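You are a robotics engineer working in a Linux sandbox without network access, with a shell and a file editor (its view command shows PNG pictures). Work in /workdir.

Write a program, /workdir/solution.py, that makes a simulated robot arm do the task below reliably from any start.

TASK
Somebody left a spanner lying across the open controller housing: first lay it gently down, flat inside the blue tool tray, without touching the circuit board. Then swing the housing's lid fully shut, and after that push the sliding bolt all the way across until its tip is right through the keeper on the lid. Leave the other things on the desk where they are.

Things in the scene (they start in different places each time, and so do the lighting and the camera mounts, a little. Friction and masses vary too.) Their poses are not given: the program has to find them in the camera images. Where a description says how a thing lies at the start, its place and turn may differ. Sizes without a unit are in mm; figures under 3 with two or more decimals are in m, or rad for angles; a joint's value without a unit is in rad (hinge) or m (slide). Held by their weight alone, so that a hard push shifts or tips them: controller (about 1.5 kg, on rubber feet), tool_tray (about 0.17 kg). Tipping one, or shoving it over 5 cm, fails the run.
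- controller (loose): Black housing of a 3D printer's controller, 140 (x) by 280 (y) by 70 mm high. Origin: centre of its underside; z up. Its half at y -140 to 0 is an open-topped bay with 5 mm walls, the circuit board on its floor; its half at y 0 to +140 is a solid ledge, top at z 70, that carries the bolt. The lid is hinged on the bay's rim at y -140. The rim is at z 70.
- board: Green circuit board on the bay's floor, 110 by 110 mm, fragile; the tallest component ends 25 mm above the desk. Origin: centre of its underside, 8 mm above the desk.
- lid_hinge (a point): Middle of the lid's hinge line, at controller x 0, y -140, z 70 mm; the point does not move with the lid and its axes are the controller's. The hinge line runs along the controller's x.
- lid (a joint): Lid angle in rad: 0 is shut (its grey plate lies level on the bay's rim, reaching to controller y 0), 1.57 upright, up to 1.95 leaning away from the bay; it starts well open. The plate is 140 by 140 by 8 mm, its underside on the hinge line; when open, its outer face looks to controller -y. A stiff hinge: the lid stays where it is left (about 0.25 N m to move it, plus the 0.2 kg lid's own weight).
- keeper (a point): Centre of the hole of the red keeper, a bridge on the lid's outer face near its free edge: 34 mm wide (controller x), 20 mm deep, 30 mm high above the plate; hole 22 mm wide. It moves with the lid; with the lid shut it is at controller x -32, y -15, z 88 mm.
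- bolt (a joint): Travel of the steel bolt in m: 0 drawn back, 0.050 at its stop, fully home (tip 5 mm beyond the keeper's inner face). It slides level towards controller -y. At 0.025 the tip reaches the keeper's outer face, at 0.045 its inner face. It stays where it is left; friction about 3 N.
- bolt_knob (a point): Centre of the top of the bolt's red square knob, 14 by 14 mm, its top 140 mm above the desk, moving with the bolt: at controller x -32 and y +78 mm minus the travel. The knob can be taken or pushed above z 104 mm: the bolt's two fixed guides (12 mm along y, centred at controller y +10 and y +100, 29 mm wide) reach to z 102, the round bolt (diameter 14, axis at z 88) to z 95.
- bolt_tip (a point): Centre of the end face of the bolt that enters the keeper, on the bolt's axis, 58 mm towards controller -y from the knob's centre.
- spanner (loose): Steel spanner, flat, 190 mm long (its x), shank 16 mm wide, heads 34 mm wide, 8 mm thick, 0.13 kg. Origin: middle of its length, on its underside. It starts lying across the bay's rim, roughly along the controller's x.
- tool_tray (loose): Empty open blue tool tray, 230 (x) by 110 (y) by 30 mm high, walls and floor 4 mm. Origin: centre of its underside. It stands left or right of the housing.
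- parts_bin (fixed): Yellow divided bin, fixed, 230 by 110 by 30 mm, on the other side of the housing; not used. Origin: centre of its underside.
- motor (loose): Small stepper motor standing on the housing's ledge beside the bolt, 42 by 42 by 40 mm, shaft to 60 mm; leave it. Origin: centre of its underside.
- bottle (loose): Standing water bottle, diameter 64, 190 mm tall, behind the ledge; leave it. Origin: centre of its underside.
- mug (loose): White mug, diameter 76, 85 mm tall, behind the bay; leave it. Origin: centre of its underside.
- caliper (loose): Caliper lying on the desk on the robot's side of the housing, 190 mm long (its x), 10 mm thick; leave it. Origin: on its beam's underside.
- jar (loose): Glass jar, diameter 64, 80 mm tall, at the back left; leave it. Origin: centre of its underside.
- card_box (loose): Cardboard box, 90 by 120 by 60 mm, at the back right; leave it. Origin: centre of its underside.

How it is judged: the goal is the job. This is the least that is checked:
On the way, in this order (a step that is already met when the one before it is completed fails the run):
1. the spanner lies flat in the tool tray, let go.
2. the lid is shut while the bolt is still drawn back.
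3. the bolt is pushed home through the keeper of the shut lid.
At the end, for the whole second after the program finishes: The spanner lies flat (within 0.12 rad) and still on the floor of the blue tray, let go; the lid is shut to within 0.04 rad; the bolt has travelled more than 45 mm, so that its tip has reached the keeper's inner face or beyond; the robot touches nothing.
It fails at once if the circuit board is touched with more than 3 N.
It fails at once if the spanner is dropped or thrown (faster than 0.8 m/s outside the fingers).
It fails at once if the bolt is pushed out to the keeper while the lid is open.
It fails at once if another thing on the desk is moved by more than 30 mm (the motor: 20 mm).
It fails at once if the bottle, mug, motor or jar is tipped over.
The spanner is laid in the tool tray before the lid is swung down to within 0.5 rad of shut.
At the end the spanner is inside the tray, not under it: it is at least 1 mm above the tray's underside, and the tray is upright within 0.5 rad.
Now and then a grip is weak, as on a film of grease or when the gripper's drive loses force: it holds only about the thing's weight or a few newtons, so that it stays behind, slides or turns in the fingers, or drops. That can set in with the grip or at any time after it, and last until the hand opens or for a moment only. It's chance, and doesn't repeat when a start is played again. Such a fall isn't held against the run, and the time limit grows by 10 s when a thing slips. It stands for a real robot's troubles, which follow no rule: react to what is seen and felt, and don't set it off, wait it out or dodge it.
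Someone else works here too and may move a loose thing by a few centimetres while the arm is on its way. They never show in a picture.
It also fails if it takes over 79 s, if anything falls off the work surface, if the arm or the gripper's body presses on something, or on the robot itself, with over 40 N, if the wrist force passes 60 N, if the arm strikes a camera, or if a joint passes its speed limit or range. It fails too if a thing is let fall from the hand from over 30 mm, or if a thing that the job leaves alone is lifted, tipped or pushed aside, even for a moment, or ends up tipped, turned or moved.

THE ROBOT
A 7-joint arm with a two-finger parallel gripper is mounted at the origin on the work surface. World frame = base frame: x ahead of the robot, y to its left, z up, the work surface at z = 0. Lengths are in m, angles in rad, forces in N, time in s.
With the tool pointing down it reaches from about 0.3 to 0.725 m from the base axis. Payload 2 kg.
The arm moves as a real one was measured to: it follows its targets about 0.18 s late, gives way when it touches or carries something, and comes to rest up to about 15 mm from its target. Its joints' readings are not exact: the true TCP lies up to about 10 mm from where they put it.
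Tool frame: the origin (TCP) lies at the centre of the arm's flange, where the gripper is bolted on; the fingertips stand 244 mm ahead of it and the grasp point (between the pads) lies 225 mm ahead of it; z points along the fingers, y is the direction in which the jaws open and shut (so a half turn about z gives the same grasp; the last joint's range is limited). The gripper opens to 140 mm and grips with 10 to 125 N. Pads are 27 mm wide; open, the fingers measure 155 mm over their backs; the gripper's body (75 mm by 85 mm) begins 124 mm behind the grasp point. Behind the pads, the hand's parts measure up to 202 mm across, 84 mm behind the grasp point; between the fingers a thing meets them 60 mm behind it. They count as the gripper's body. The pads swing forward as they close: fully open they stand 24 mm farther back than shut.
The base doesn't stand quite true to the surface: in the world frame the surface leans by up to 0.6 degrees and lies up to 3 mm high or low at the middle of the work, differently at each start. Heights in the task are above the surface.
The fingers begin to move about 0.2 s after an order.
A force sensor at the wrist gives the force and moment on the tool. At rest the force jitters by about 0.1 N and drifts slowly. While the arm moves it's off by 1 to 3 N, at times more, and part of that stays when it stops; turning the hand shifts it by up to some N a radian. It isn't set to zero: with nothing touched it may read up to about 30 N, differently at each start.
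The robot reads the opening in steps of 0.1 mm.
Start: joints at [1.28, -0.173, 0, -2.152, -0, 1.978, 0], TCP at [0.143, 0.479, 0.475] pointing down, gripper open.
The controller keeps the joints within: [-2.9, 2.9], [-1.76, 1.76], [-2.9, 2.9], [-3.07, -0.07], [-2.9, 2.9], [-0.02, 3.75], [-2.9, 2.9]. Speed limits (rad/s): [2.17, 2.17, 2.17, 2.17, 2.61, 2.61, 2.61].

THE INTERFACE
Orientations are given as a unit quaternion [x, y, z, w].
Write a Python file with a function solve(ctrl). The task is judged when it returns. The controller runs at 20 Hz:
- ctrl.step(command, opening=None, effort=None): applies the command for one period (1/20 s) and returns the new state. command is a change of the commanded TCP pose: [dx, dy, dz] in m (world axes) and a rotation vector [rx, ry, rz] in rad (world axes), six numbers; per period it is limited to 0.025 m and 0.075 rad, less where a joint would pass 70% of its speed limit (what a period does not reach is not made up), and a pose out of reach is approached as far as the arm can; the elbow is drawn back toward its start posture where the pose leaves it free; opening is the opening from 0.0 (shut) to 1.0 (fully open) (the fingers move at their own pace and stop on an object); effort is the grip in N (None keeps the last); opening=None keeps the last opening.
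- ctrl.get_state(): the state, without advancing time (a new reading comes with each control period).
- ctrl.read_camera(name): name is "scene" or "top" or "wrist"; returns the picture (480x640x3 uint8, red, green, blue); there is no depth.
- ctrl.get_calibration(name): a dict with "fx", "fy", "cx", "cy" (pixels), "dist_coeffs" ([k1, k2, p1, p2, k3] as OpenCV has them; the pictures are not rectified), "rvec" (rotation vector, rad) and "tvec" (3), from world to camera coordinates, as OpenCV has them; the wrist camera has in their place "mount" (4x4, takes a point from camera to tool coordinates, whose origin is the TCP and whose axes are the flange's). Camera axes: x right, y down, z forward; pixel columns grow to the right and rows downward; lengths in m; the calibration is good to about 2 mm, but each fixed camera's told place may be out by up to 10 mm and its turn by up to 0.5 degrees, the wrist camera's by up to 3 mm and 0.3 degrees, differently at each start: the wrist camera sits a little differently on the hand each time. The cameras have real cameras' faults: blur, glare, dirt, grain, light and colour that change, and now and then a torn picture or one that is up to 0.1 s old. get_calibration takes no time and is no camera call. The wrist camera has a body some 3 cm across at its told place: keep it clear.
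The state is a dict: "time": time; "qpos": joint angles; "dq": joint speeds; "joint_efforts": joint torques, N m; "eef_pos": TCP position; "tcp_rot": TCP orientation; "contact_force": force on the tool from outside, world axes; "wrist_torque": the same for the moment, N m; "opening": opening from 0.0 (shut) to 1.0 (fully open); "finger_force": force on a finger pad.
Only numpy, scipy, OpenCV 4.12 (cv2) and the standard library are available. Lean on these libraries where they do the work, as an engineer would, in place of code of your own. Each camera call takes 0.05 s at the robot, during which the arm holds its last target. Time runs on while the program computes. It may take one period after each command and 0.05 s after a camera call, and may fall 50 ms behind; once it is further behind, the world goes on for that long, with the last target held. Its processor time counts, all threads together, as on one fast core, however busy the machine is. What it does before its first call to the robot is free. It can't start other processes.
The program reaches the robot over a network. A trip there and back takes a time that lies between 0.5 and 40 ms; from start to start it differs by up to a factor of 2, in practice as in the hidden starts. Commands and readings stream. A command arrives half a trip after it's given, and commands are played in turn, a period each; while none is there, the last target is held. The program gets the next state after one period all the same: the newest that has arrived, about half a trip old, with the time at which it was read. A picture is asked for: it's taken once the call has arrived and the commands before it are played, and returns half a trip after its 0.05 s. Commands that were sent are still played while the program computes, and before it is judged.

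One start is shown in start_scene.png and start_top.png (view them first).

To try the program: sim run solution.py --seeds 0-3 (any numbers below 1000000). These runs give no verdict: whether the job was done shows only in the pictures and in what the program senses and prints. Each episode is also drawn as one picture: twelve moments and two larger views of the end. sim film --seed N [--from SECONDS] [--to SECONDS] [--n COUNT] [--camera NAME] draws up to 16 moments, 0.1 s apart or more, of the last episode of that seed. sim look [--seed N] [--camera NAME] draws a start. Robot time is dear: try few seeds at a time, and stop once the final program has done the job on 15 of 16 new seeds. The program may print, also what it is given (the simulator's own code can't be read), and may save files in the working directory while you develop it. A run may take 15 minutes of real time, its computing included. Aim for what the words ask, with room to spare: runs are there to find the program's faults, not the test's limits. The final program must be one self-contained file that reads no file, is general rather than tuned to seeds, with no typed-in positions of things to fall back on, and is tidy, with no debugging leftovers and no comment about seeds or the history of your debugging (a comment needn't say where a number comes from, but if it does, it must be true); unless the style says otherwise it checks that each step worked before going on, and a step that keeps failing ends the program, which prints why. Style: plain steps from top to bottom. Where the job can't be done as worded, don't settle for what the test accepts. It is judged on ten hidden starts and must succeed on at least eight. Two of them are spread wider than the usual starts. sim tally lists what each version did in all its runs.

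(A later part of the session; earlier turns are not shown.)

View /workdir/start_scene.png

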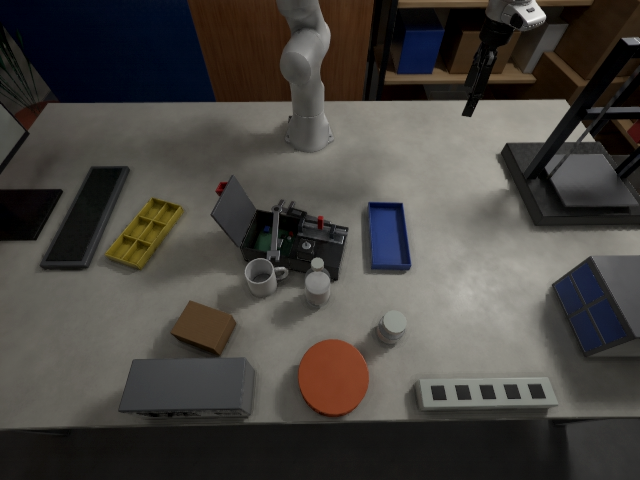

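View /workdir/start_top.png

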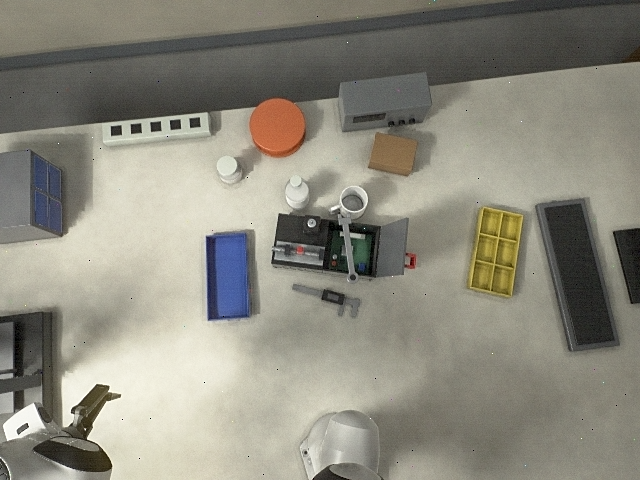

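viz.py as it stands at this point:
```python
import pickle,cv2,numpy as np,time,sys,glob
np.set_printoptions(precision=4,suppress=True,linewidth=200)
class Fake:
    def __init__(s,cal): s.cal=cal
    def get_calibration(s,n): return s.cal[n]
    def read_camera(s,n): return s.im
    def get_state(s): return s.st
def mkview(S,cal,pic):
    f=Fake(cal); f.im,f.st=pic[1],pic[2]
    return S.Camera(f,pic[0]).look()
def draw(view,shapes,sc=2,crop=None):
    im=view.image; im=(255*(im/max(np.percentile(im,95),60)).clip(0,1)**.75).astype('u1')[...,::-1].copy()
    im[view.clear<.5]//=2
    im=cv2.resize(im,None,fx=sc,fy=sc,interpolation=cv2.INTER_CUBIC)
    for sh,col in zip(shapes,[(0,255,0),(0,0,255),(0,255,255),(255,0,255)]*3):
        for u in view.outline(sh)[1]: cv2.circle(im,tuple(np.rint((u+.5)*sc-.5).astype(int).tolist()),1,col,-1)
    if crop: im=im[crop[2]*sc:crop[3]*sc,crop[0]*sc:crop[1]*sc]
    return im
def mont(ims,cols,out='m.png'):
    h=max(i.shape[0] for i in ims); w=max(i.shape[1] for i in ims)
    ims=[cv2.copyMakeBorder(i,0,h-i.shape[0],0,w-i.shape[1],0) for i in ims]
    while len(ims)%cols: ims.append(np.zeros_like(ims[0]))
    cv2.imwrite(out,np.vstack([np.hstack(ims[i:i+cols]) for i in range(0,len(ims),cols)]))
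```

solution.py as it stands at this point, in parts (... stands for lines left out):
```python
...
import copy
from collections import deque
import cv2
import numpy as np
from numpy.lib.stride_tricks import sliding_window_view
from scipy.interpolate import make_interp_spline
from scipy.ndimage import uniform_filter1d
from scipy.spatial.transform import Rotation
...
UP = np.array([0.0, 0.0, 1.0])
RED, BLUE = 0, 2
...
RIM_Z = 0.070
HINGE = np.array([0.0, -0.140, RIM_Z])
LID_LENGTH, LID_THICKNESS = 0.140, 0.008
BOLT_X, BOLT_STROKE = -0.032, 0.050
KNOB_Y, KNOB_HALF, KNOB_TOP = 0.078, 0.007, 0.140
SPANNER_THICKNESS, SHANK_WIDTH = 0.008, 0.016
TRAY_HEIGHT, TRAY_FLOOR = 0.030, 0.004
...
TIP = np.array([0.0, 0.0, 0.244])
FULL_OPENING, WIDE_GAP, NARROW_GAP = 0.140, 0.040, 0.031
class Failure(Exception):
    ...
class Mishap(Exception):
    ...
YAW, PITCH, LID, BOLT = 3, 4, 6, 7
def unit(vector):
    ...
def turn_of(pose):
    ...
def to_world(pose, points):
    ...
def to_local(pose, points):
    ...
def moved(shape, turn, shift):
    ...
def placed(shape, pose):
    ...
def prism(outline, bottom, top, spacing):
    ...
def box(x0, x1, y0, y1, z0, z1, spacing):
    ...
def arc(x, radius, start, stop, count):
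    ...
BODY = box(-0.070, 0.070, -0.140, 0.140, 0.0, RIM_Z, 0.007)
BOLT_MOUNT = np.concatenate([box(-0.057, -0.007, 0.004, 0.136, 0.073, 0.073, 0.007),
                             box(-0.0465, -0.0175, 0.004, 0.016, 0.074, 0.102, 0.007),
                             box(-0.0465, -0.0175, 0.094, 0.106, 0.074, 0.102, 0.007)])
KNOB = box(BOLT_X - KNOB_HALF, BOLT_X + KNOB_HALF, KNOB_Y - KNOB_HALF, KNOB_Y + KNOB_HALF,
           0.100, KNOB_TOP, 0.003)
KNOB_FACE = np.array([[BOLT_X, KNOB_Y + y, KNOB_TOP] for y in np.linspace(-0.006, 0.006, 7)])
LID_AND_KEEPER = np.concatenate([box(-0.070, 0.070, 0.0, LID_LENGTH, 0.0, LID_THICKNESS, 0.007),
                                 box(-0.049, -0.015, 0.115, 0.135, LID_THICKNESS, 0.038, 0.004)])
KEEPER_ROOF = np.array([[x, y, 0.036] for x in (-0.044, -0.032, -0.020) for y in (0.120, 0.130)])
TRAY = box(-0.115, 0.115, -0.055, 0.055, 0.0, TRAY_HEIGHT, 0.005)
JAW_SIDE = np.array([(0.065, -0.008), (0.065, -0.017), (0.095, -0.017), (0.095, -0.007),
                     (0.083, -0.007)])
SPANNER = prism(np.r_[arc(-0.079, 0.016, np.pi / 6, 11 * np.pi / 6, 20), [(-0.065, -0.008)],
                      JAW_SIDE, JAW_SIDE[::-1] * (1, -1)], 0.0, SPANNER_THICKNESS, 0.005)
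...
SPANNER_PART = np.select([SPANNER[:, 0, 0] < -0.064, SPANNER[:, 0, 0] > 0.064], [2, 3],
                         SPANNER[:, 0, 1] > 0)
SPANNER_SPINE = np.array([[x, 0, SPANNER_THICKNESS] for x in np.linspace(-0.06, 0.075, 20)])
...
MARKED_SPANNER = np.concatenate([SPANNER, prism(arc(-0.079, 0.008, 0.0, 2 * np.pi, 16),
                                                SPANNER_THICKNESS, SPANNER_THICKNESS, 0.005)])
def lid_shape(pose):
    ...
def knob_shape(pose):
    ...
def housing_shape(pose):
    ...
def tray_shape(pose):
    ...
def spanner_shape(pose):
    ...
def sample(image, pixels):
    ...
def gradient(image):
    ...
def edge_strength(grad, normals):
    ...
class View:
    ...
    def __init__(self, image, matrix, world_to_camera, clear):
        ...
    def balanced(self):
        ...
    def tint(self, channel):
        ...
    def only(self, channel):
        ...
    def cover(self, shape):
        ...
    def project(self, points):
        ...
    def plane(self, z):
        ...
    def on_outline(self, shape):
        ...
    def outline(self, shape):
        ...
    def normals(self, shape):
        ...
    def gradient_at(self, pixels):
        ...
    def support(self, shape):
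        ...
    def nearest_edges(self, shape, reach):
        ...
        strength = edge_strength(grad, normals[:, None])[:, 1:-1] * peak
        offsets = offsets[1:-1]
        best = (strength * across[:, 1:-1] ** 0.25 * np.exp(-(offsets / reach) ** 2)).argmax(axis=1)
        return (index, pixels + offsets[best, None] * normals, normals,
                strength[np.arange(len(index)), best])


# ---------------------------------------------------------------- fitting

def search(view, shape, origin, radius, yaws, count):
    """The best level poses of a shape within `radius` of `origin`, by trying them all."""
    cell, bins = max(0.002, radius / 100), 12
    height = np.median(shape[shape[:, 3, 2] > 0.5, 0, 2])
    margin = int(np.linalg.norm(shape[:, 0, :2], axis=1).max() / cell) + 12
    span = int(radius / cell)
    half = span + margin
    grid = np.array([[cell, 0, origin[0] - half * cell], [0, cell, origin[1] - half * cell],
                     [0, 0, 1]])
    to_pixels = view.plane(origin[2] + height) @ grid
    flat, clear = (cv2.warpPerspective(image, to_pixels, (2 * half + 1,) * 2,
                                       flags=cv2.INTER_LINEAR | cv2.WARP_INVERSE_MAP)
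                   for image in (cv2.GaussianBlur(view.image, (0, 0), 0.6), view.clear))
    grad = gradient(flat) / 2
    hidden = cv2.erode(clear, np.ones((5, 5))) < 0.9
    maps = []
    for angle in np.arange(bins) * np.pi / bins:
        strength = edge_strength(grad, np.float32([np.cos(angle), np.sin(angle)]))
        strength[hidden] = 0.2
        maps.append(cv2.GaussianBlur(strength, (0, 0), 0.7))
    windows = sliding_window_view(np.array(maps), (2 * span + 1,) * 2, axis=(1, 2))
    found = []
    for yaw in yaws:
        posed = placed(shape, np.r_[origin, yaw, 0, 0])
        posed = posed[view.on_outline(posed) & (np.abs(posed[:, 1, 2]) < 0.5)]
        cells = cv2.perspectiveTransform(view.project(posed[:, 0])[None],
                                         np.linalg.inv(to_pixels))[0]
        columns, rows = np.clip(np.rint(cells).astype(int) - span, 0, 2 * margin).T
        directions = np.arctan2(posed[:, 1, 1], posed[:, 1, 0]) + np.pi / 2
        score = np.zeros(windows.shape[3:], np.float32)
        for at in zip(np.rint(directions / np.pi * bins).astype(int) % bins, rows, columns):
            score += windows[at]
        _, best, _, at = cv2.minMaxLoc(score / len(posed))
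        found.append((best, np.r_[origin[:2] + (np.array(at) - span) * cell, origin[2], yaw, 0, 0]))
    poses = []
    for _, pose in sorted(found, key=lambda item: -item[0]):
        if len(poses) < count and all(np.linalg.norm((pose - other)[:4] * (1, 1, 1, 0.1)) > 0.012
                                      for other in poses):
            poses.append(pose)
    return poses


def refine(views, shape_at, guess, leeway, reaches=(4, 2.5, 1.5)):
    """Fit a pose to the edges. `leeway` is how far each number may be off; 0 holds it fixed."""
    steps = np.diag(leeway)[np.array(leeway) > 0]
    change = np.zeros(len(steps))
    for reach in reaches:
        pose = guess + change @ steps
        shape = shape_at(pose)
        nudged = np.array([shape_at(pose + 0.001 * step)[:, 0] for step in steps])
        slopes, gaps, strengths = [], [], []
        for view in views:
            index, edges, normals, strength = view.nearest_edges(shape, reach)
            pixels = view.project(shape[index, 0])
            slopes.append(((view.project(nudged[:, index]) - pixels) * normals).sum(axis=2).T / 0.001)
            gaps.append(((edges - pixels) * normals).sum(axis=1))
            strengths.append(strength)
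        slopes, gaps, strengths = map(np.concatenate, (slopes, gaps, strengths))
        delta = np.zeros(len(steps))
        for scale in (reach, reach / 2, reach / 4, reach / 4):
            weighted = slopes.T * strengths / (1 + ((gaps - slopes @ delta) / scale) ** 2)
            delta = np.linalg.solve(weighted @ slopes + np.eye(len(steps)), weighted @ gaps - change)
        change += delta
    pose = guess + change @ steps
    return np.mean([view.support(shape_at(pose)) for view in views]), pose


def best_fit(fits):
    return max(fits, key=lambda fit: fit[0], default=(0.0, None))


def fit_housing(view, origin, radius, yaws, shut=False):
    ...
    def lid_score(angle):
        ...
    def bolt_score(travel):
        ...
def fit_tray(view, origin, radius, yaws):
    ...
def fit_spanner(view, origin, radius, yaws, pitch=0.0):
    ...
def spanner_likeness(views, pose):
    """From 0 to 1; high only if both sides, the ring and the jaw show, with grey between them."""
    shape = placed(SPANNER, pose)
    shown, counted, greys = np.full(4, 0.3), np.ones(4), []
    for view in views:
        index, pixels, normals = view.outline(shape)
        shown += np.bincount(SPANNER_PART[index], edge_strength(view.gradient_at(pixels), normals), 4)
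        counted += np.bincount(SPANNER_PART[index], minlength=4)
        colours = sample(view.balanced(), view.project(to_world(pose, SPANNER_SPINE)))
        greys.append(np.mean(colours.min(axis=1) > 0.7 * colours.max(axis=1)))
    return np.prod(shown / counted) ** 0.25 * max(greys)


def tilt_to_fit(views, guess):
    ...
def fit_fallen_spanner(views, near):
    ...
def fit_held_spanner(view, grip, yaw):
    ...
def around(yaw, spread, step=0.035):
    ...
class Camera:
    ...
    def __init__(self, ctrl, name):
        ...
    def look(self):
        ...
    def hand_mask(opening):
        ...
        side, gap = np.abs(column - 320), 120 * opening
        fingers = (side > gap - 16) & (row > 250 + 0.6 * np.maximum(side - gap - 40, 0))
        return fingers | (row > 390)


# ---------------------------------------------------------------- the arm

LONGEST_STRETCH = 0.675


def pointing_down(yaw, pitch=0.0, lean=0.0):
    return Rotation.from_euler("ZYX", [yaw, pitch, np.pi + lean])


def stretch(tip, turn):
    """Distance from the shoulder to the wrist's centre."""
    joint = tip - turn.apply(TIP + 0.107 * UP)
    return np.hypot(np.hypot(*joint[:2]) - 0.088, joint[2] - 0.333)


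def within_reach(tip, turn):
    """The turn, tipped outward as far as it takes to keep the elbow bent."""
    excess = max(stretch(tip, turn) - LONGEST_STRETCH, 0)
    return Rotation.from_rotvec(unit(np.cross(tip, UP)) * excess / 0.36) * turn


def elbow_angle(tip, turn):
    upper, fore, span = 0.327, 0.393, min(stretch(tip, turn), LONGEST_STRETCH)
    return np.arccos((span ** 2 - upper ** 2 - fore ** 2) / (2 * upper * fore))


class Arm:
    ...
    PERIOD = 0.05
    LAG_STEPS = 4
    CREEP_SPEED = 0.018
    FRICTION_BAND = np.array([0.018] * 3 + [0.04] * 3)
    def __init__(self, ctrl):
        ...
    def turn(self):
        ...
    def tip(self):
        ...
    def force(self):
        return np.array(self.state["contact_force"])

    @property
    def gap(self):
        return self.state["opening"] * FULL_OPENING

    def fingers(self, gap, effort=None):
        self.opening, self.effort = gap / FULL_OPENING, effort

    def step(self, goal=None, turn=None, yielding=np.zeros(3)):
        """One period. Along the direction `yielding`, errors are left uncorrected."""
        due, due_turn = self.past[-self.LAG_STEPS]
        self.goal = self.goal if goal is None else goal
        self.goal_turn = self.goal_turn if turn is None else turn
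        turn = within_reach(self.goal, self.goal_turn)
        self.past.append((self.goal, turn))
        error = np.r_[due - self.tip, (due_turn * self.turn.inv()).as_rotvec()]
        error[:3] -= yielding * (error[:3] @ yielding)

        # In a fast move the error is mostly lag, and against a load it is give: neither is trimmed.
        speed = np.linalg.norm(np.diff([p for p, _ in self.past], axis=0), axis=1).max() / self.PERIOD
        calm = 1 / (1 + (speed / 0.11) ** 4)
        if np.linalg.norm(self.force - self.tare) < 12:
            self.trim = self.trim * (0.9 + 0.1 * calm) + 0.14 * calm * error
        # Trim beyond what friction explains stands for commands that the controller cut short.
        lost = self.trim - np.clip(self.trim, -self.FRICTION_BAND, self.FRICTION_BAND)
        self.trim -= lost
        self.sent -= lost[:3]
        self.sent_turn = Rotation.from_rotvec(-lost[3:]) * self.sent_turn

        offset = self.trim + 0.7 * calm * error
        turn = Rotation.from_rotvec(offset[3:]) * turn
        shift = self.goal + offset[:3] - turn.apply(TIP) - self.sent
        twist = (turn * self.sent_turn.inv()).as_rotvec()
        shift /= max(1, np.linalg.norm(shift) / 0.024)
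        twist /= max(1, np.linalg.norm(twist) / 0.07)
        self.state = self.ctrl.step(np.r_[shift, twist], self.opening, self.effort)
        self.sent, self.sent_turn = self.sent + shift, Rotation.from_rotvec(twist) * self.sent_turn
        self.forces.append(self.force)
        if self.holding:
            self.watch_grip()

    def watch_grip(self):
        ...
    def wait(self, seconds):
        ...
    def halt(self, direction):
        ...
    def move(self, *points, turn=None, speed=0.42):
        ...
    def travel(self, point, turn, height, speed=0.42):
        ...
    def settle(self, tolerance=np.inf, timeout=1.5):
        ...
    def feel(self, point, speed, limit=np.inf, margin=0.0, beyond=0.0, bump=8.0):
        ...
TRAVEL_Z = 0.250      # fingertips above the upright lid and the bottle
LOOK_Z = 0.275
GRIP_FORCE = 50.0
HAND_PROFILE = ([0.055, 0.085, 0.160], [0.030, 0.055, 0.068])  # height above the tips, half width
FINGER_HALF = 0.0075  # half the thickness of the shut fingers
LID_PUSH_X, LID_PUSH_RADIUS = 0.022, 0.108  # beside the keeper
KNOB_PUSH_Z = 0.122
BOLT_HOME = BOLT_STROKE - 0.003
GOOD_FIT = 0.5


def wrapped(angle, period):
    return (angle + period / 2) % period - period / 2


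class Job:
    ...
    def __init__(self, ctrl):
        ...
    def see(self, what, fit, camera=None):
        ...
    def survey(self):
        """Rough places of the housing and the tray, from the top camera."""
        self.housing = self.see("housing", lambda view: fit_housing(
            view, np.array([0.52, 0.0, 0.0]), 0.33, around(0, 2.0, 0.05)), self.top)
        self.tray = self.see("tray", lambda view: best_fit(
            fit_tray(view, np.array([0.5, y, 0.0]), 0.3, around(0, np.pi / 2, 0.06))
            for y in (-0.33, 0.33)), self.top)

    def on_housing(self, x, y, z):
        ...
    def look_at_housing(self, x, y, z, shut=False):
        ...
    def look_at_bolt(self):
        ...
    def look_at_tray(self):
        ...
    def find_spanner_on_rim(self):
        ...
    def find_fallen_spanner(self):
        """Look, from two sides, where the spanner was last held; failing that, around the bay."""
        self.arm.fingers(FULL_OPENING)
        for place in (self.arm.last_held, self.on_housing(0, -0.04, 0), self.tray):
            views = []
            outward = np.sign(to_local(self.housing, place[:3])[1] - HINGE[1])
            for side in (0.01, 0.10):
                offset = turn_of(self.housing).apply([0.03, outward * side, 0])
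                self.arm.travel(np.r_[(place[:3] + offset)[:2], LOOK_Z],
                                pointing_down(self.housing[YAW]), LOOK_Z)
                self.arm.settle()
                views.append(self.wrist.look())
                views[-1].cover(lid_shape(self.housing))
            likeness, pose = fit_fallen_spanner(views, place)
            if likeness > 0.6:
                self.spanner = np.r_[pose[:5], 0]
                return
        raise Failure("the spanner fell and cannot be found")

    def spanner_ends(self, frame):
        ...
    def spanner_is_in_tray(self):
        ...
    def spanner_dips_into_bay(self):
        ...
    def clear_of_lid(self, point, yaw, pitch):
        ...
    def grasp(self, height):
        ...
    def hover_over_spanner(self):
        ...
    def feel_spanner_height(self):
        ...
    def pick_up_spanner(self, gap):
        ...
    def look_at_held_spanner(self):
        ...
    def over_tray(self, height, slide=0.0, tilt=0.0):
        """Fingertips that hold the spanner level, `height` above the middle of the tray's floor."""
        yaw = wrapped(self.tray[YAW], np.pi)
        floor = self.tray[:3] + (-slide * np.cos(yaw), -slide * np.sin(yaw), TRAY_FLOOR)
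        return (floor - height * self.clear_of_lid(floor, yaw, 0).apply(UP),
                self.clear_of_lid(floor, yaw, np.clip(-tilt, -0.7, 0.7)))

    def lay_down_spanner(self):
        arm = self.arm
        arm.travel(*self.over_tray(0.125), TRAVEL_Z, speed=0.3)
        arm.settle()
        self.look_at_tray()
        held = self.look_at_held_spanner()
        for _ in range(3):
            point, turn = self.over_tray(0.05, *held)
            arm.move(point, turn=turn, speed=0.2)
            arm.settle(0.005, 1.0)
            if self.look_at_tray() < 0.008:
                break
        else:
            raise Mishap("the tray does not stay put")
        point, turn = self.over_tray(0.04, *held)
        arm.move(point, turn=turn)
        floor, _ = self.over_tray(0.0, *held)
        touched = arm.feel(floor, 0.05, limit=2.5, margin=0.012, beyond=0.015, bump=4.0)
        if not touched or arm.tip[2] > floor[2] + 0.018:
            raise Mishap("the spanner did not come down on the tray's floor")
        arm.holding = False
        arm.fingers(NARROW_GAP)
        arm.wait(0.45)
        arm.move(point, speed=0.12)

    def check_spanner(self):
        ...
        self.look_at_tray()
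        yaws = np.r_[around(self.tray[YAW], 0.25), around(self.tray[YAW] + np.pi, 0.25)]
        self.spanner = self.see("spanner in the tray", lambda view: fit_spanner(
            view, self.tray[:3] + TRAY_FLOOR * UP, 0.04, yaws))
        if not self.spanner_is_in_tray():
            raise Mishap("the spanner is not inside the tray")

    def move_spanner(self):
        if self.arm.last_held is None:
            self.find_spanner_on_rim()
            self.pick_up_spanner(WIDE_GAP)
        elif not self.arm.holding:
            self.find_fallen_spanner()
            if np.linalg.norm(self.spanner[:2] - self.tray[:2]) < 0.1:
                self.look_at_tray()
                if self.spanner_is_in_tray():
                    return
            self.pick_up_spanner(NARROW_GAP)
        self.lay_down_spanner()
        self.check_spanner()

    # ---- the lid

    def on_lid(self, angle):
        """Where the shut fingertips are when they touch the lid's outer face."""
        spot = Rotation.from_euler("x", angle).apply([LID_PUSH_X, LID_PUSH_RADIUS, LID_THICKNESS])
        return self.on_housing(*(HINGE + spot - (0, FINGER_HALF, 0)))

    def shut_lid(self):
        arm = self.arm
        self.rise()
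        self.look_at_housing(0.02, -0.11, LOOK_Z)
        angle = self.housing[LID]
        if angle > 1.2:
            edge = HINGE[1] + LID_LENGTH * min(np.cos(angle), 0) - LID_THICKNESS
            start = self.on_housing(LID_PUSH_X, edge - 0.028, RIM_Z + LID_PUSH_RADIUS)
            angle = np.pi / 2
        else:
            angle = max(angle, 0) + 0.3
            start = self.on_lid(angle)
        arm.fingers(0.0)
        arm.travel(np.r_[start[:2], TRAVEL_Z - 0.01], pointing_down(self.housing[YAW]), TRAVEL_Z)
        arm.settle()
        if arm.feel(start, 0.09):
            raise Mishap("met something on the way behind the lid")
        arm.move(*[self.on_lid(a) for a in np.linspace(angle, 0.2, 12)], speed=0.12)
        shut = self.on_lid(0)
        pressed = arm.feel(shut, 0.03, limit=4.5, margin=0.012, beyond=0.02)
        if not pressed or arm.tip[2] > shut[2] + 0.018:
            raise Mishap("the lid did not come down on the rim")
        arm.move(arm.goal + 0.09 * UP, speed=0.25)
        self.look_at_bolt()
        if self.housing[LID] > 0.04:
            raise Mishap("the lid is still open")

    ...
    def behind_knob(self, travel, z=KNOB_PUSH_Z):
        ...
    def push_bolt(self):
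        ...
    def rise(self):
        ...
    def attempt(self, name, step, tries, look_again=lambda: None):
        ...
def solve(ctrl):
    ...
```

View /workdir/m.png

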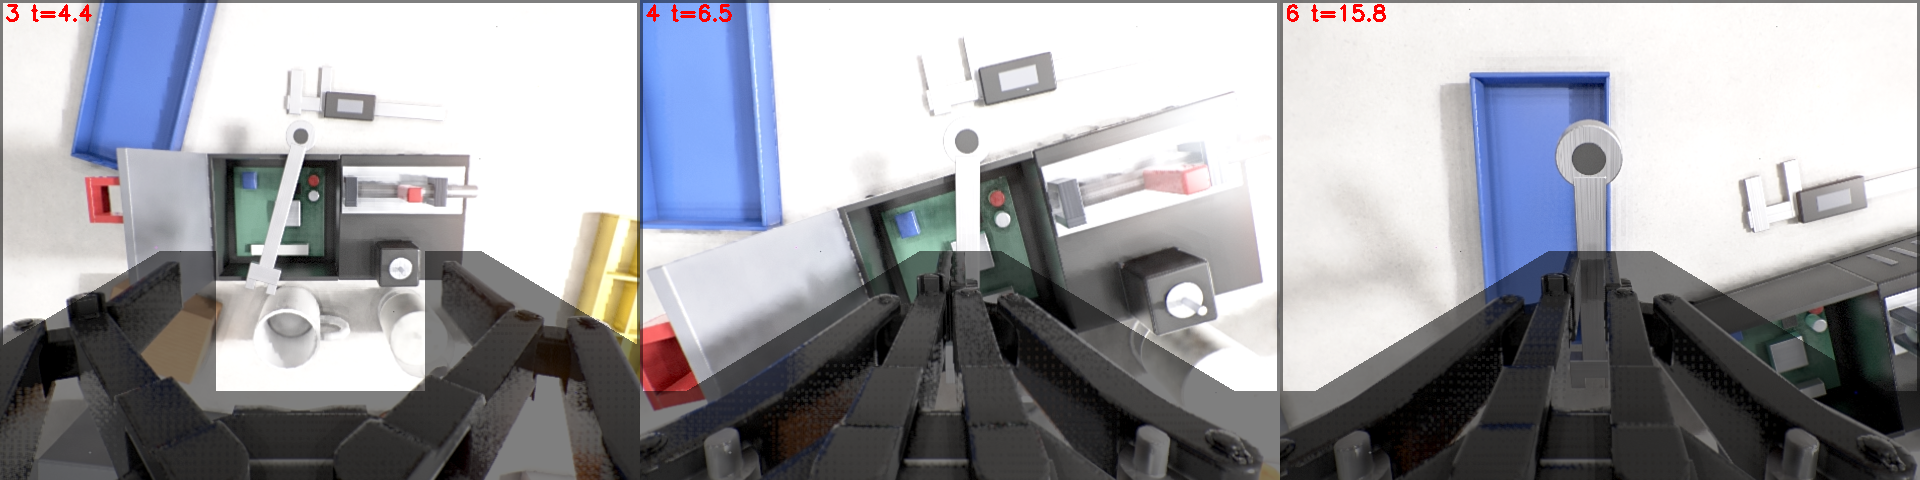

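```bash
cd /workdir; python3 - <<'E'
s=open('solution.py').read()
def rep(a,b):
    global s
    assert s.count(a)==1,(a,s.count(a)); s=s.replace(a,b)
rep("GOOD_FIT = 0.5","GOOD_FIT = 0.45")
rep('''            slopes.append(((view.project(nudged[:, index]) - pixels) * normals).sum(axis=2).T / 0.001)
''','''            shifts = (view.project(nudged[:, index]) - pixels) / 0.001
            slopes.append((shifts * normals).sum(axis=2).T)
''')
rep('''        delta = np.zeros(len(steps))
        for scale in (reach, reach / 2, reach / 4, reach / 4):
            weighted = slopes.T * strengths / (1 + ((gaps - slopes @ delta) / scale) ** 2)
            delta = np.linalg.solve(weighted @ slopes + np.eye(len(steps)), weighted @ gaps - change)
''','''        # Least squares, held toward the guess, giving ever less weight to stray edges.
        delta, prior = np.zeros(len(steps)), np.eye(len(steps))
        for scale in (reach, reach / 2, reach / 4, reach / 4):
            weighted = slopes.T * strengths / (1 + ((gaps - slopes @ delta) / scale) ** 2)
            delta = np.linalg.solve(weighted @ slopes + prior, weighted @ gaps - change)
''')
rep('''        shown += np.bincount(SPANNER_PART[index], edge_strength(view.gradient_at(pixels), normals), 4)
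''','''        strengths = edge_strength(view.gradient_at(pixels), normals)
        shown += np.bincount(SPANNER_PART[index], strengths, minlength=4)
''')
rep('''        speed = np.linalg.norm(np.diff([p for p, _ in self.past], axis=0), axis=1).max() / self.PERIOD
        calm = 1 / (1 + (speed / 0.11) ** 4)
''','''        strides = np.linalg.norm(np.diff([point for point, _ in self.past], axis=0), axis=1)
        calm = 1 / (1 + (strides.max() / self.PERIOD / 0.11) ** 4)
''')
rep("max(fits, key=lambda fit: fit[0], default=(0.0, None))","max(fits, key=lambda fit: fit[0])")
rep("# ---------------------------------------------------------------- fitting\n","# ---------------------------------------------------------------- fitting\n# A fit is a pair: how well the pictures bear it out (0 to 1), and the pose.\n")
rep('"""The best level poses of a shape within','"""The best `count` places and yaws of a shape within')
rep("of `origin`, by trying them all.","of `origin`, trying them all.")
rep("LONGEST_STRETCH = 0.675\n","""SHOULDER_Z, UPPER_ARM, FOREARM = 0.333, 0.327, 0.393
WRIST_OFFSET, WRIST_TO_TIP = 0.088, 0.351
LONGEST_STRETCH = 0.675
""")
rep('''    joint = tip - turn.apply(TIP + 0.107 * UP)
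    return np.hypot(np.hypot(*joint[:2]) - 0.088, joint[2] - 0.333)''','''    joint = tip - turn.apply(WRIST_TO_TIP * UP)
    return np.hypot(np.hypot(*joint[:2]) - WRIST_OFFSET, joint[2] - SHOULDER_Z)''')
rep("* excess / 0.36) * turn","* excess / WRIST_TO_TIP) * turn")
rep('''    upper, fore, span = 0.327, 0.393, min(stretch(tip, turn), LONGEST_STRETCH)
    return np.arccos((span ** 2 - upper ** 2 - fore ** 2) / (2 * upper * fore))''','''    span = min(stretch(tip, turn), LONGEST_STRETCH)
    return np.arccos((span ** 2 - UPPER_ARM ** 2 - FOREARM ** 2) / (2 * UPPER_ARM * FOREARM))''')
rep('"""Rough places of the housing and the tray, from the top camera."""','"""Search the desk within reach, in the top camera, for the housing and the tray."""')
rep('"""Look, from two sides, where the spanner was last held; failing that, around the bay."""','"""Look from two sides: where it was last held, else at the bay, else at the tray."""')
rep('''    def move_spanner(self):
''','''    def move_spanner(self):
        """Bring the spanner to the tray: from the rim, from where it fell, or from the hand."""
''')
rep('''    def shut_lid(self):
''','''    def shut_lid(self):
        """Go down behind the lid, swing it over with the shut fingers and press it on the rim."""
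''')
rep('''    def lay_down_spanner(self):
''','''    def lay_down_spanner(self):
        """Carry the spanner over the tray, lower it until the floor is felt, and let go."""
''')
rep('''    def fingers(self, gap, effort=None):
''','''    def fingers(self, gap, effort=None):
        """Order a gap between the pads; it is sent with the following steps."""
''')
open('solution.py','w').write(s)
E
awk 'length>100{print FILENAME": "FNR}' solution.py; grep -n "say(\|DBG\|seed" solution.py; sim run solution.py --seeds 100-107
```

```text
seed 100: ran (43.56 s, 0.95 s of it while the program computed)
  peaks (forces smoothed over 0.04 s; joint_speed as a share of its limit): {'wrist_N': 6.36, 'joint_speed': 0.33}
  printed:
    Done: the spanner lies in the tray; the lid is seen at 0.001 rad and the bolt at 48.3 mm.
seed 101: ran (40.8 s, 1.0 s of it while the program computed)
  peaks (forces smoothed over 0.04 s; joint_speed as a share of its limit): {'wrist_N': 7.94, 'joint_speed': 0.27}
  printed:
    Done: the spanner lies in the tray; the lid is seen at -0.011 rad and the bolt at 48.2 mm.
seed 102: ran (41.26 s, 1.05 s of it while the program computed)
  peaks (forces smoothed over 0.04 s; joint_speed as a share of its limit): {'wrist_N': 7.0, 'joint_speed': 0.46}; upsets: ['tool_tray was moved 26 mm at 13.6 s']
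  printed:
    Done: the spanner lies in the tray; the lid is seen at -0.000 rad and the bolt at 48.9 mm.
seed 103: ran (43.36 s, 0.97 s of it while the program computed)
  peaks (forces smoothed over 0.04 s; joint_speed as a share of its limit): {'wrist_N': 7.03, 'joint_speed': 0.45}; upsets: ['tool_tray was moved 18 mm at 13.8 s']
  printed:
    Done: the spanner lies in the tray; the lid is seen at -0.016 rad and the bolt at 48.1 mm.
seed 104: ran (56.91 s, 2.34 s of it while the program computed)
  peaks (forces smoothed over 0.04 s; joint_speed as a share of its limit): {'wrist_N': 6.52, 'joint_speed': 0.33}
  printed:
    Moving the spanner: the spanner slipped out of the fingers.
    Done: the spanner lies in the tray; the lid is seen at 0.003 rad and the bolt at 49.3 mm.
seed 105: ran (41.83 s, 1.01 s of it while the program computed)
  peaks (forces smoothed over 0.04 s; joint_speed as a share of its limit): {'wrist_N': 5.65, 'joint_speed': 0.33}; upsets: ['tool_tray was moved 29 mm at 14.3 s']
  printed:
    Done: the spanner lies in the tray; the lid is seen at -0.013 rad and the bolt at 48.1 mm.
seed 106: ran (43.22 s, 1.07 s of it while the program computed)
  peaks (forces smoothed over 0.04 s; joint_speed as a share of its limit): {'wrist_N': 6.87, 'joint_speed': 0.39}
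  printed:
    Done: the spanner lies in the tray; the lid is seen at -0.016 rad and the bolt at 48.4 mm.
seed 107: ran (42.79 s, 1.16 s of it while the program computed)
  peaks (forces smoothed over 0.04 s; joint_speed as a share of its limit): {'wrist_N': 8.04, 'joint_speed': 0.32}
  printed:
    Done: the spanner lies in the tray; the lid is seen at -0.000 rad and the bolt at 48.5 mm.
seed 100 drawn, picture: /workdir/pics/film_43_100.png
seed 101 drawn, picture: /workdir/pics/film_43_101.png
seed 102 drawn, picture: /workdir/pics/film_43_102.png
seed 103 drawn, picture: /workdir/pics/film_43_103.png
seed 104 drawn, picture: /workdir/pics/film_43_104.png
seed 105 drawn, picture: /workdir/pics/film_43_105.png
seed 106 drawn, picture: /workdir/pics/film_43_106.png
seed 107 drawn, picture: /workdir/pics/film_43_107.png
8 run
```

```bash
cd /workdir; sim film --seed 104 --from 10.4 --to 15 --n 16 --camera wrist
```

View /workdir/pics/film_43_104.png

```text
picture: /workdir/pics/part_2_104.png
```

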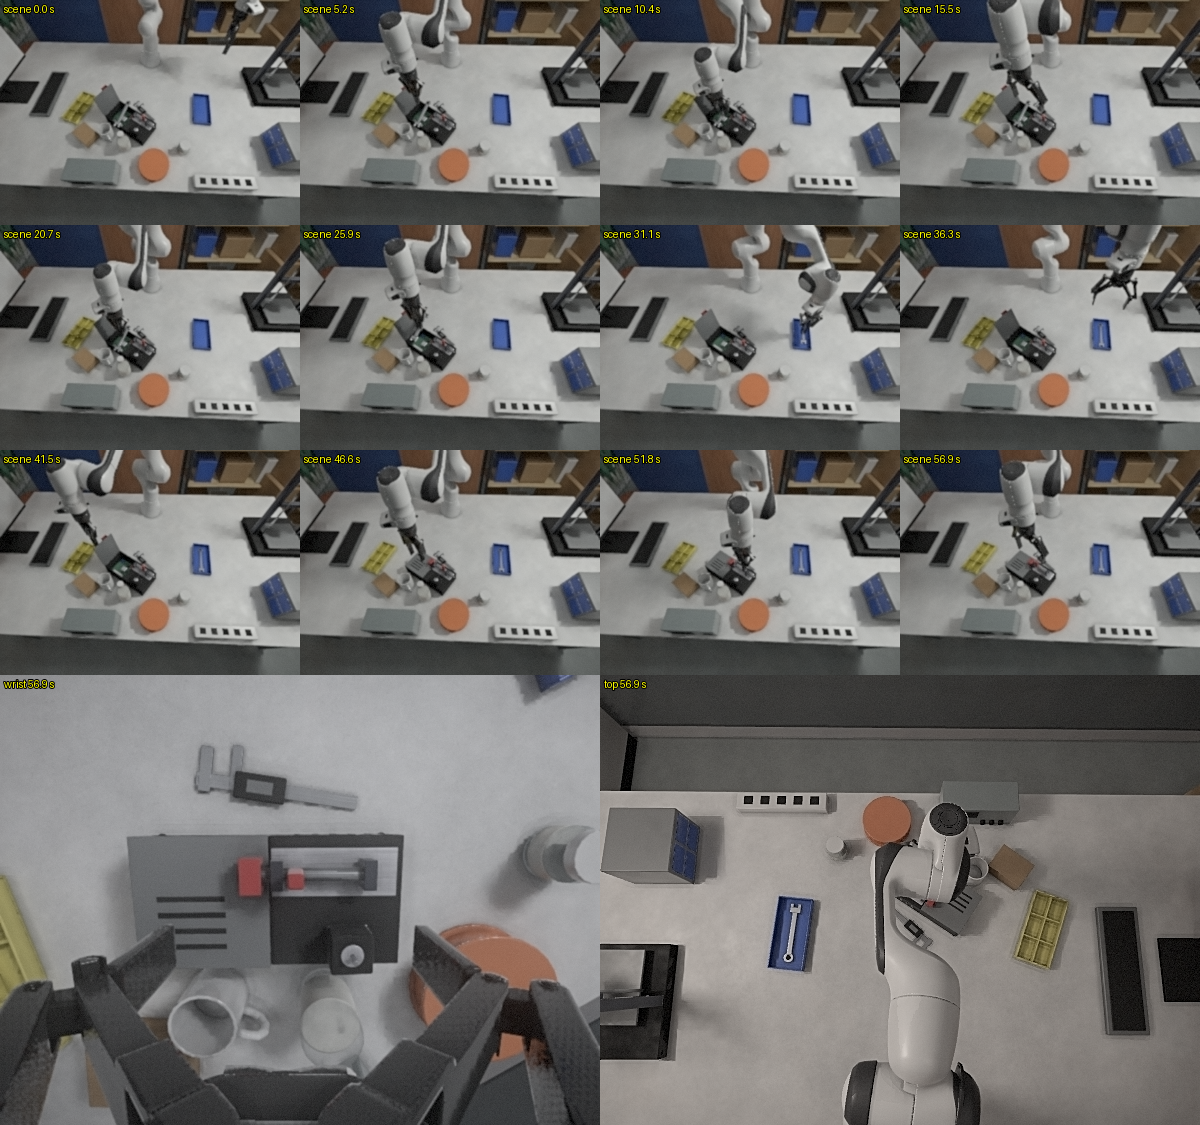

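View /workdir/pics/part_2_104.png

```bash
cd /workdir; sim run solution.py --seeds 108-115
```

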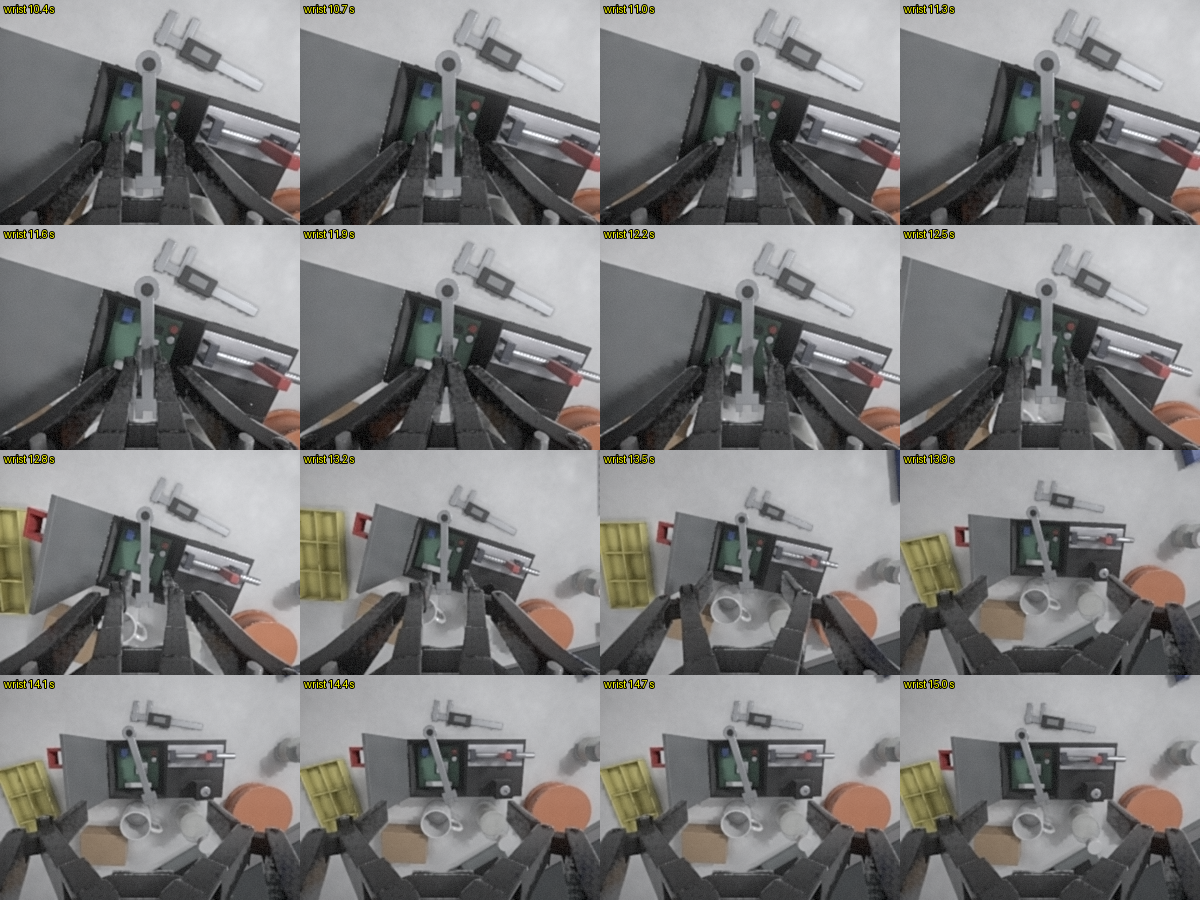

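```text
seed 108: ran (41.33 s, 0.95 s of it while the program computed)
  peaks (forces smoothed over 0.04 s; joint_speed as a share of its limit): {'wrist_N': 7.95, 'joint_speed': 0.31}; upsets: ['tool_tray was moved 27 mm at 13.6 s']
  printed:
    Done: the spanner lies in the tray; the lid is seen at -0.002 rad and the bolt at 49.0 mm.
seed 109: ran (41.74 s, 0.93 s of it while the program computed)
  peaks (forces smoothed over 0.04 s; joint_speed as a share of its limit): {'wrist_N': 6.98, 'joint_speed': 0.38}
  printed:
    Done: the spanner lies in the tray; the lid is seen at -0.007 rad and the bolt at 49.0 mm.
seed 110: ran (40.91 s, 0.97 s of it while the program computed)
  peaks (forces smoothed over 0.04 s; joint_speed as a share of its limit): {'wrist_N': 7.55, 'joint_speed': 0.27}
  printed:
    Done: the spanner lies in the tray; the lid is seen at 0.009 rad and the bolt at 49.1 mm.
seed 111: ran (42.97 s, 1.02 s of it while the program computed)
  peaks (forces smoothed over 0.04 s; joint_speed as a share of its limit): {'wrist_N': 6.54, 'joint_speed': 0.31}
  printed:
    Done: the spanner lies in the tray; the lid is seen at 0.009 rad and the bolt at 48.8 mm.
seed 112: ran (41.47 s, 1.09 s of it while the program computed)
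  peaks (forces smoothed over 0.04 s; joint_speed as a share of its limit): {'wrist_N': 6.42, 'joint_speed': 0.36}
  printed:
    Done: the spanner lies in the tray; the lid is seen at -0.010 rad and the bolt at 48.2 mm.
seed 113: ran (41.65 s, 0.97 s of it while the program computed)
  peaks (forces smoothed over 0.04 s; joint_speed as a share of its limit): {'wrist_N': 6.74, 'joint_speed': 0.28}
  printed:
    Done: the spanner lies in the tray; the lid is seen at -0.004 rad and the bolt at 48.9 mm.
seed 114: ran (44.02 s, 1.0 s of it while the program computed)
  peaks (forces smoothed over 0.04 s; joint_speed as a share of its limit): {'wrist_N': 7.2, 'joint_speed': 0.38}
  printed:
    Done: the spanner lies in the tray; the lid is seen at -0.016 rad and the bolt at 48.0 mm.
seed 115: ran (41.53 s, 0.92 s of it while the program computed)
  peaks (forces smoothed over 0.04 s; joint_speed as a share of its limit): {'wrist_N': 6.53, 'joint_speed': 0.25}
  printed:
    Done: the spanner lies in the tray; the lid is seen at -0.004 rad and the bolt at 48.3 mm.
seed 108 drawn, picture: /workdir/pics/film_51_108.png
seed 109 drawn, picture: /workdir/pics/film_51_109.png
seed 110 drawn, picture: /workdir/pics/film_51_110.png
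seed 111 drawn, picture: /workdir/pics/film_51_111.png
seed 112 drawn, picture: /workdir/pics/film_51_112.png
seed 113 drawn, picture: /workdir/pics/film_51_113.png
seed 114 drawn, picture: /workdir/pics/film_51_114.png
seed 115 drawn, picture: /workdir/pics/film_51_115.png
8 run
```

```bash
cd /workdir; python3 - <<'E'
from viz import *
ims=[]
for s in range(100,116):
    im=cv2.imread(glob.glob(f'pics/film_*_{s}.png')[0])[675:]
    c=np.hstack([im[60:320,110:440],im[110:370,720:1120]]); c=(255*(c/255.)**.8).astype('u1'); cv2.putText(c,str(s),(5,25),0,.8,(0,0,255),2); ims.append(c)
mont(ims,3)
E
sim run solution.py --seeds 104; sim tally solution.py
```

View /workdir/m.png

```text
seed 104: ran (43.85 s, 0.97 s of it while the program computed)
  peaks (forces smoothed over 0.04 s; joint_speed as a share of its limit): {'wrist_N': 6.25, 'joint_speed': 0.29}
  printed:
    Done: the spanner lies in the tray; the lid is seen at 0.004 rad and the bolt at 49.3 mm.
seed 104 drawn, picture: /workdir/pics/film_52_104.png
1 run
versions 1-4: 10 runs
version 5, dev.py: 3 runs, on seeds 3-4,6; peak wrist force 10 N, highest fall 0 mm, largest shift of a thing to be left alone 1 mm
version 6, dev.py: 6 runs, on seeds 7-12; peak wrist force 8 N, highest fall 1 mm, largest shift of a thing to be left alone 0 mm
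version 7, drop.py: 2 runs, on seeds 1,4; peak wrist force 17 N, highest fall 113 mm, largest shift of a thing to be left alone 0 mm
version 8, drop.py: 1 runs, on seeds 13; peak wrist force 4 N, highest fall 0 mm, largest shift of a thing to be left alone 0 mm
version 9, drop.py: 1 runs, on seeds 14; peak wrist force 4 N, highest fall 21 mm, largest shift of a thing to be left alone 0 mm
version 10, drop.py: 2 runs, on seeds 1,4; peak wrist force 5 N, highest fall 119 mm, largest shift of a thing to be left alone 3 mm
version 11, drop.py: 2 runs, on seeds 7,9; peak wrist force 7 N, highest fall 215 mm, largest shift of a thing to be left alone 0 mm
version 12, drop.py: 1 runs, on seeds 12; peak wrist force 4 N, highest fall 170 mm, largest shift of a thing to be left alone 0 mm
version 13, dev.py: 5 runs, on seeds 43,53-54,68,76; peak wrist force 8 N, highest fall 1 mm, largest shift of a thing to be left alone 0 mm
version 14, fault.py: 1 runs, on seeds 46; peak wrist force 8 N, highest fall 1 mm, largest shift of a thing to be left alone 4 mm
version 15, fault.py: 1 runs, on seeds 24; peak wrist force 7 N, highest fall 3 mm, largest shift of a thing to be left alone 0 mm
version 16, solution.py as it stands: 17 runs, on seeds 100-115; peak wrist force 8 N, highest fall 1 mm, largest shift of a thing to be left alone 0 mm
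```

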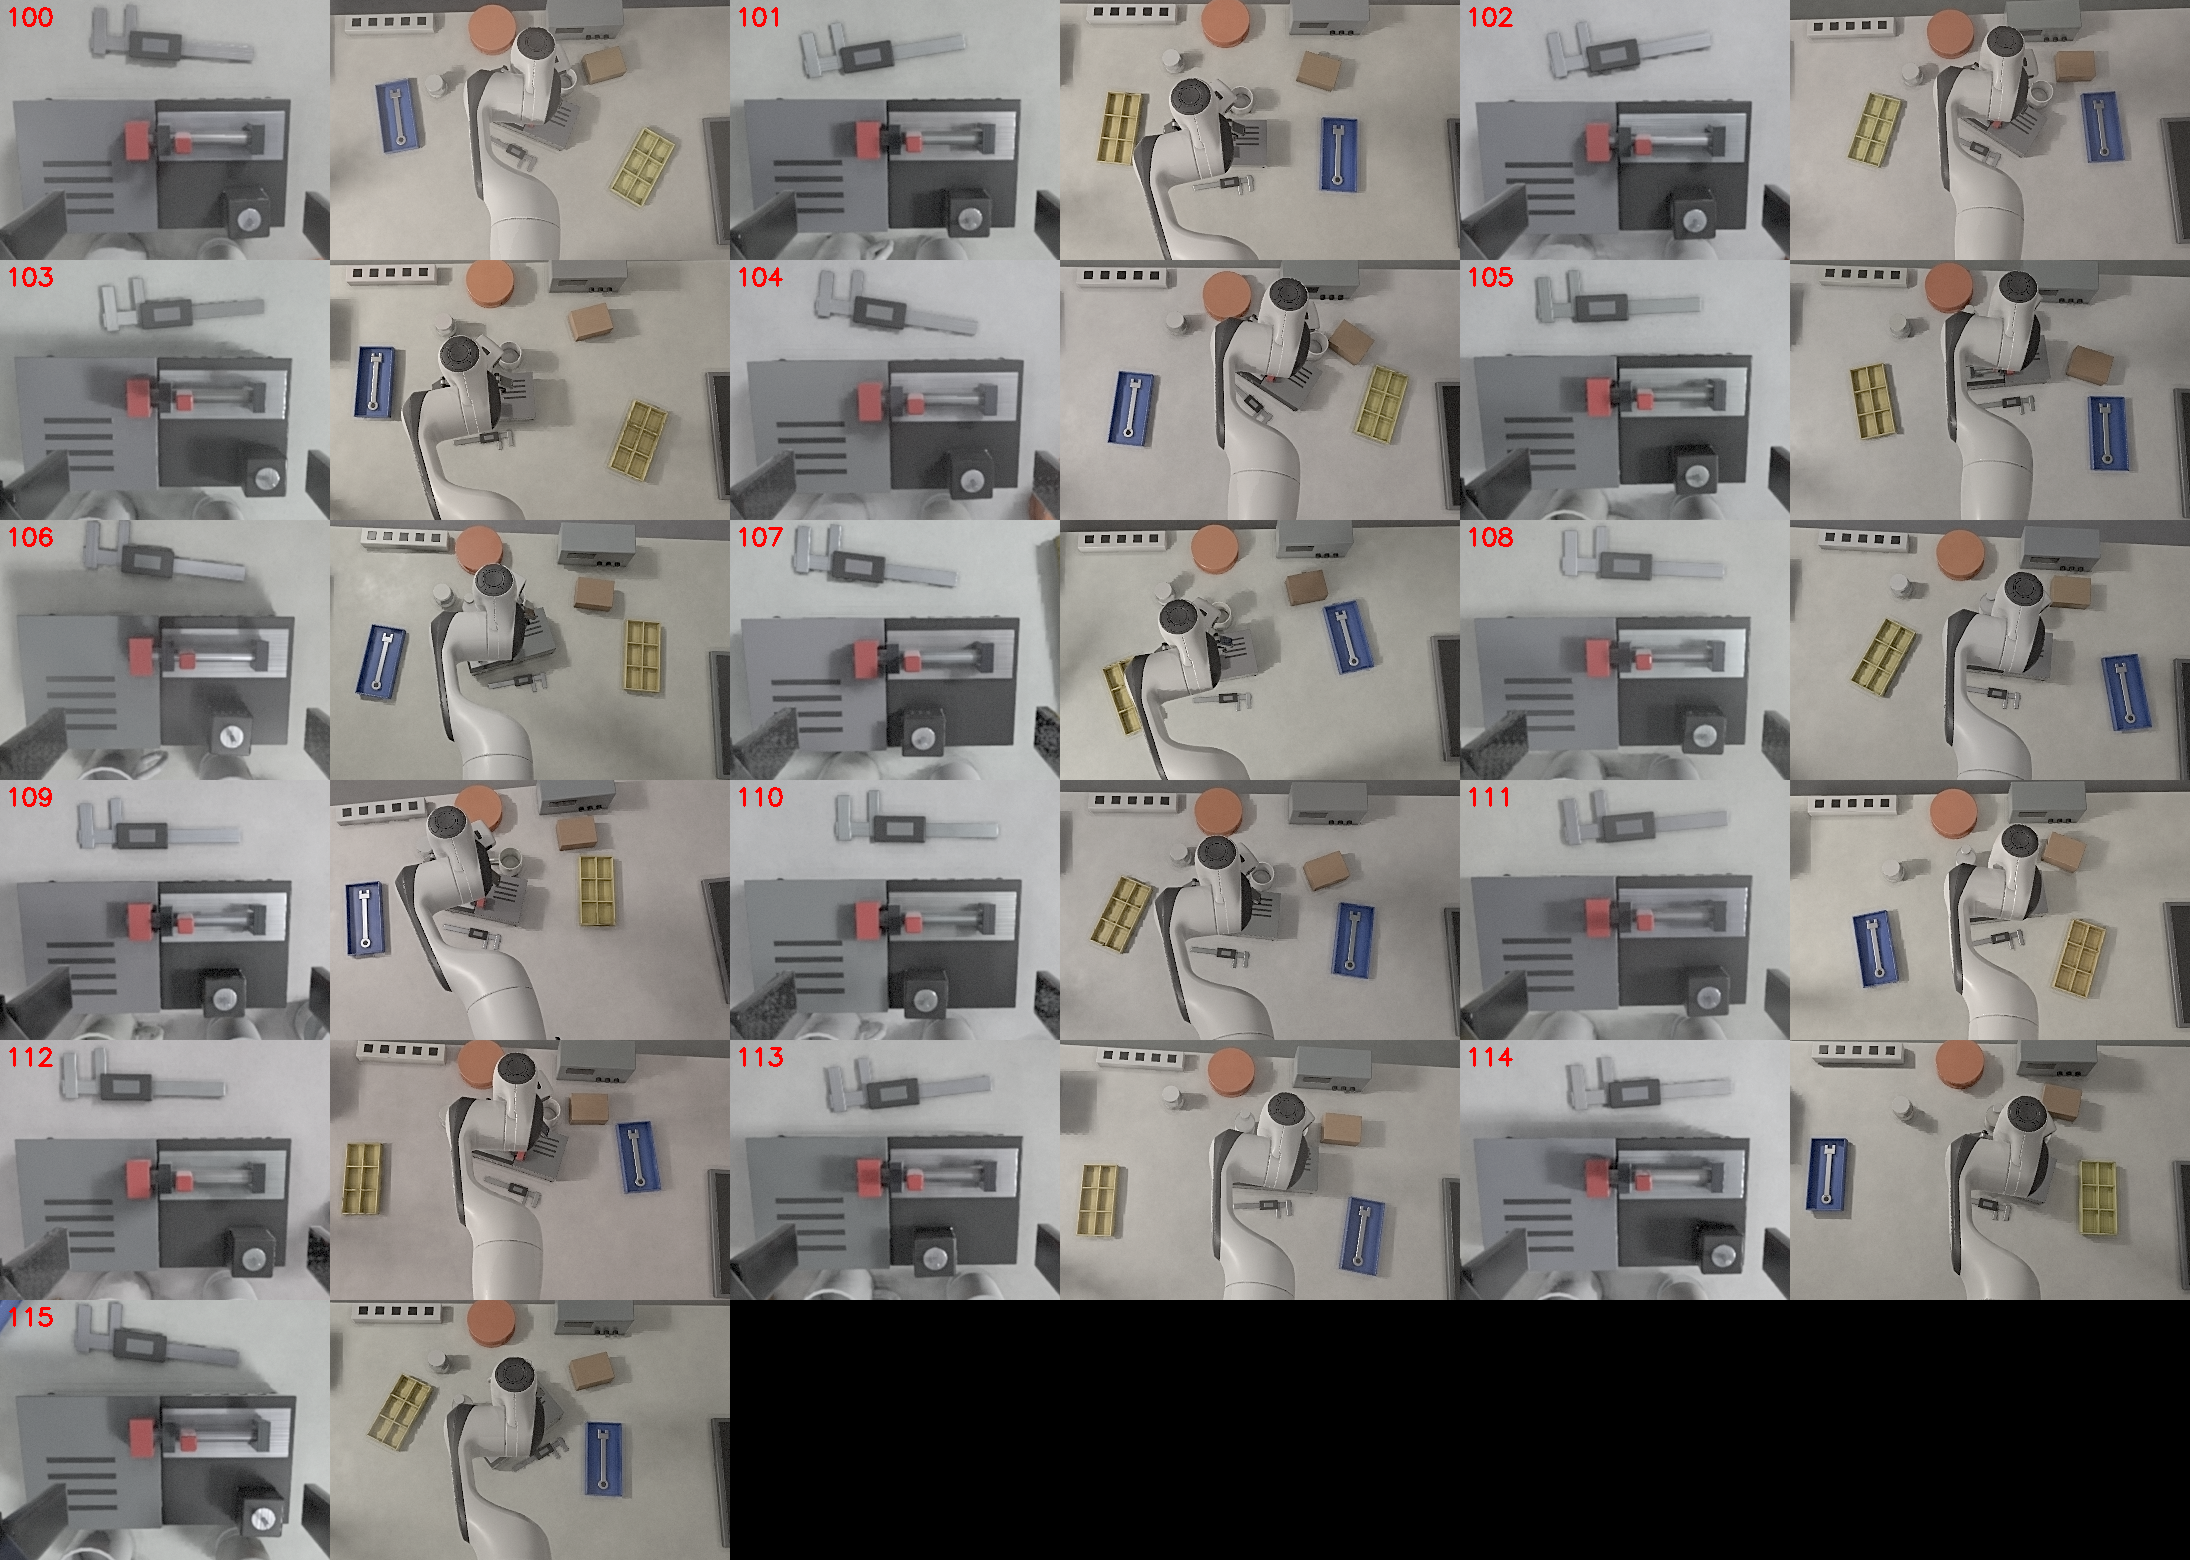

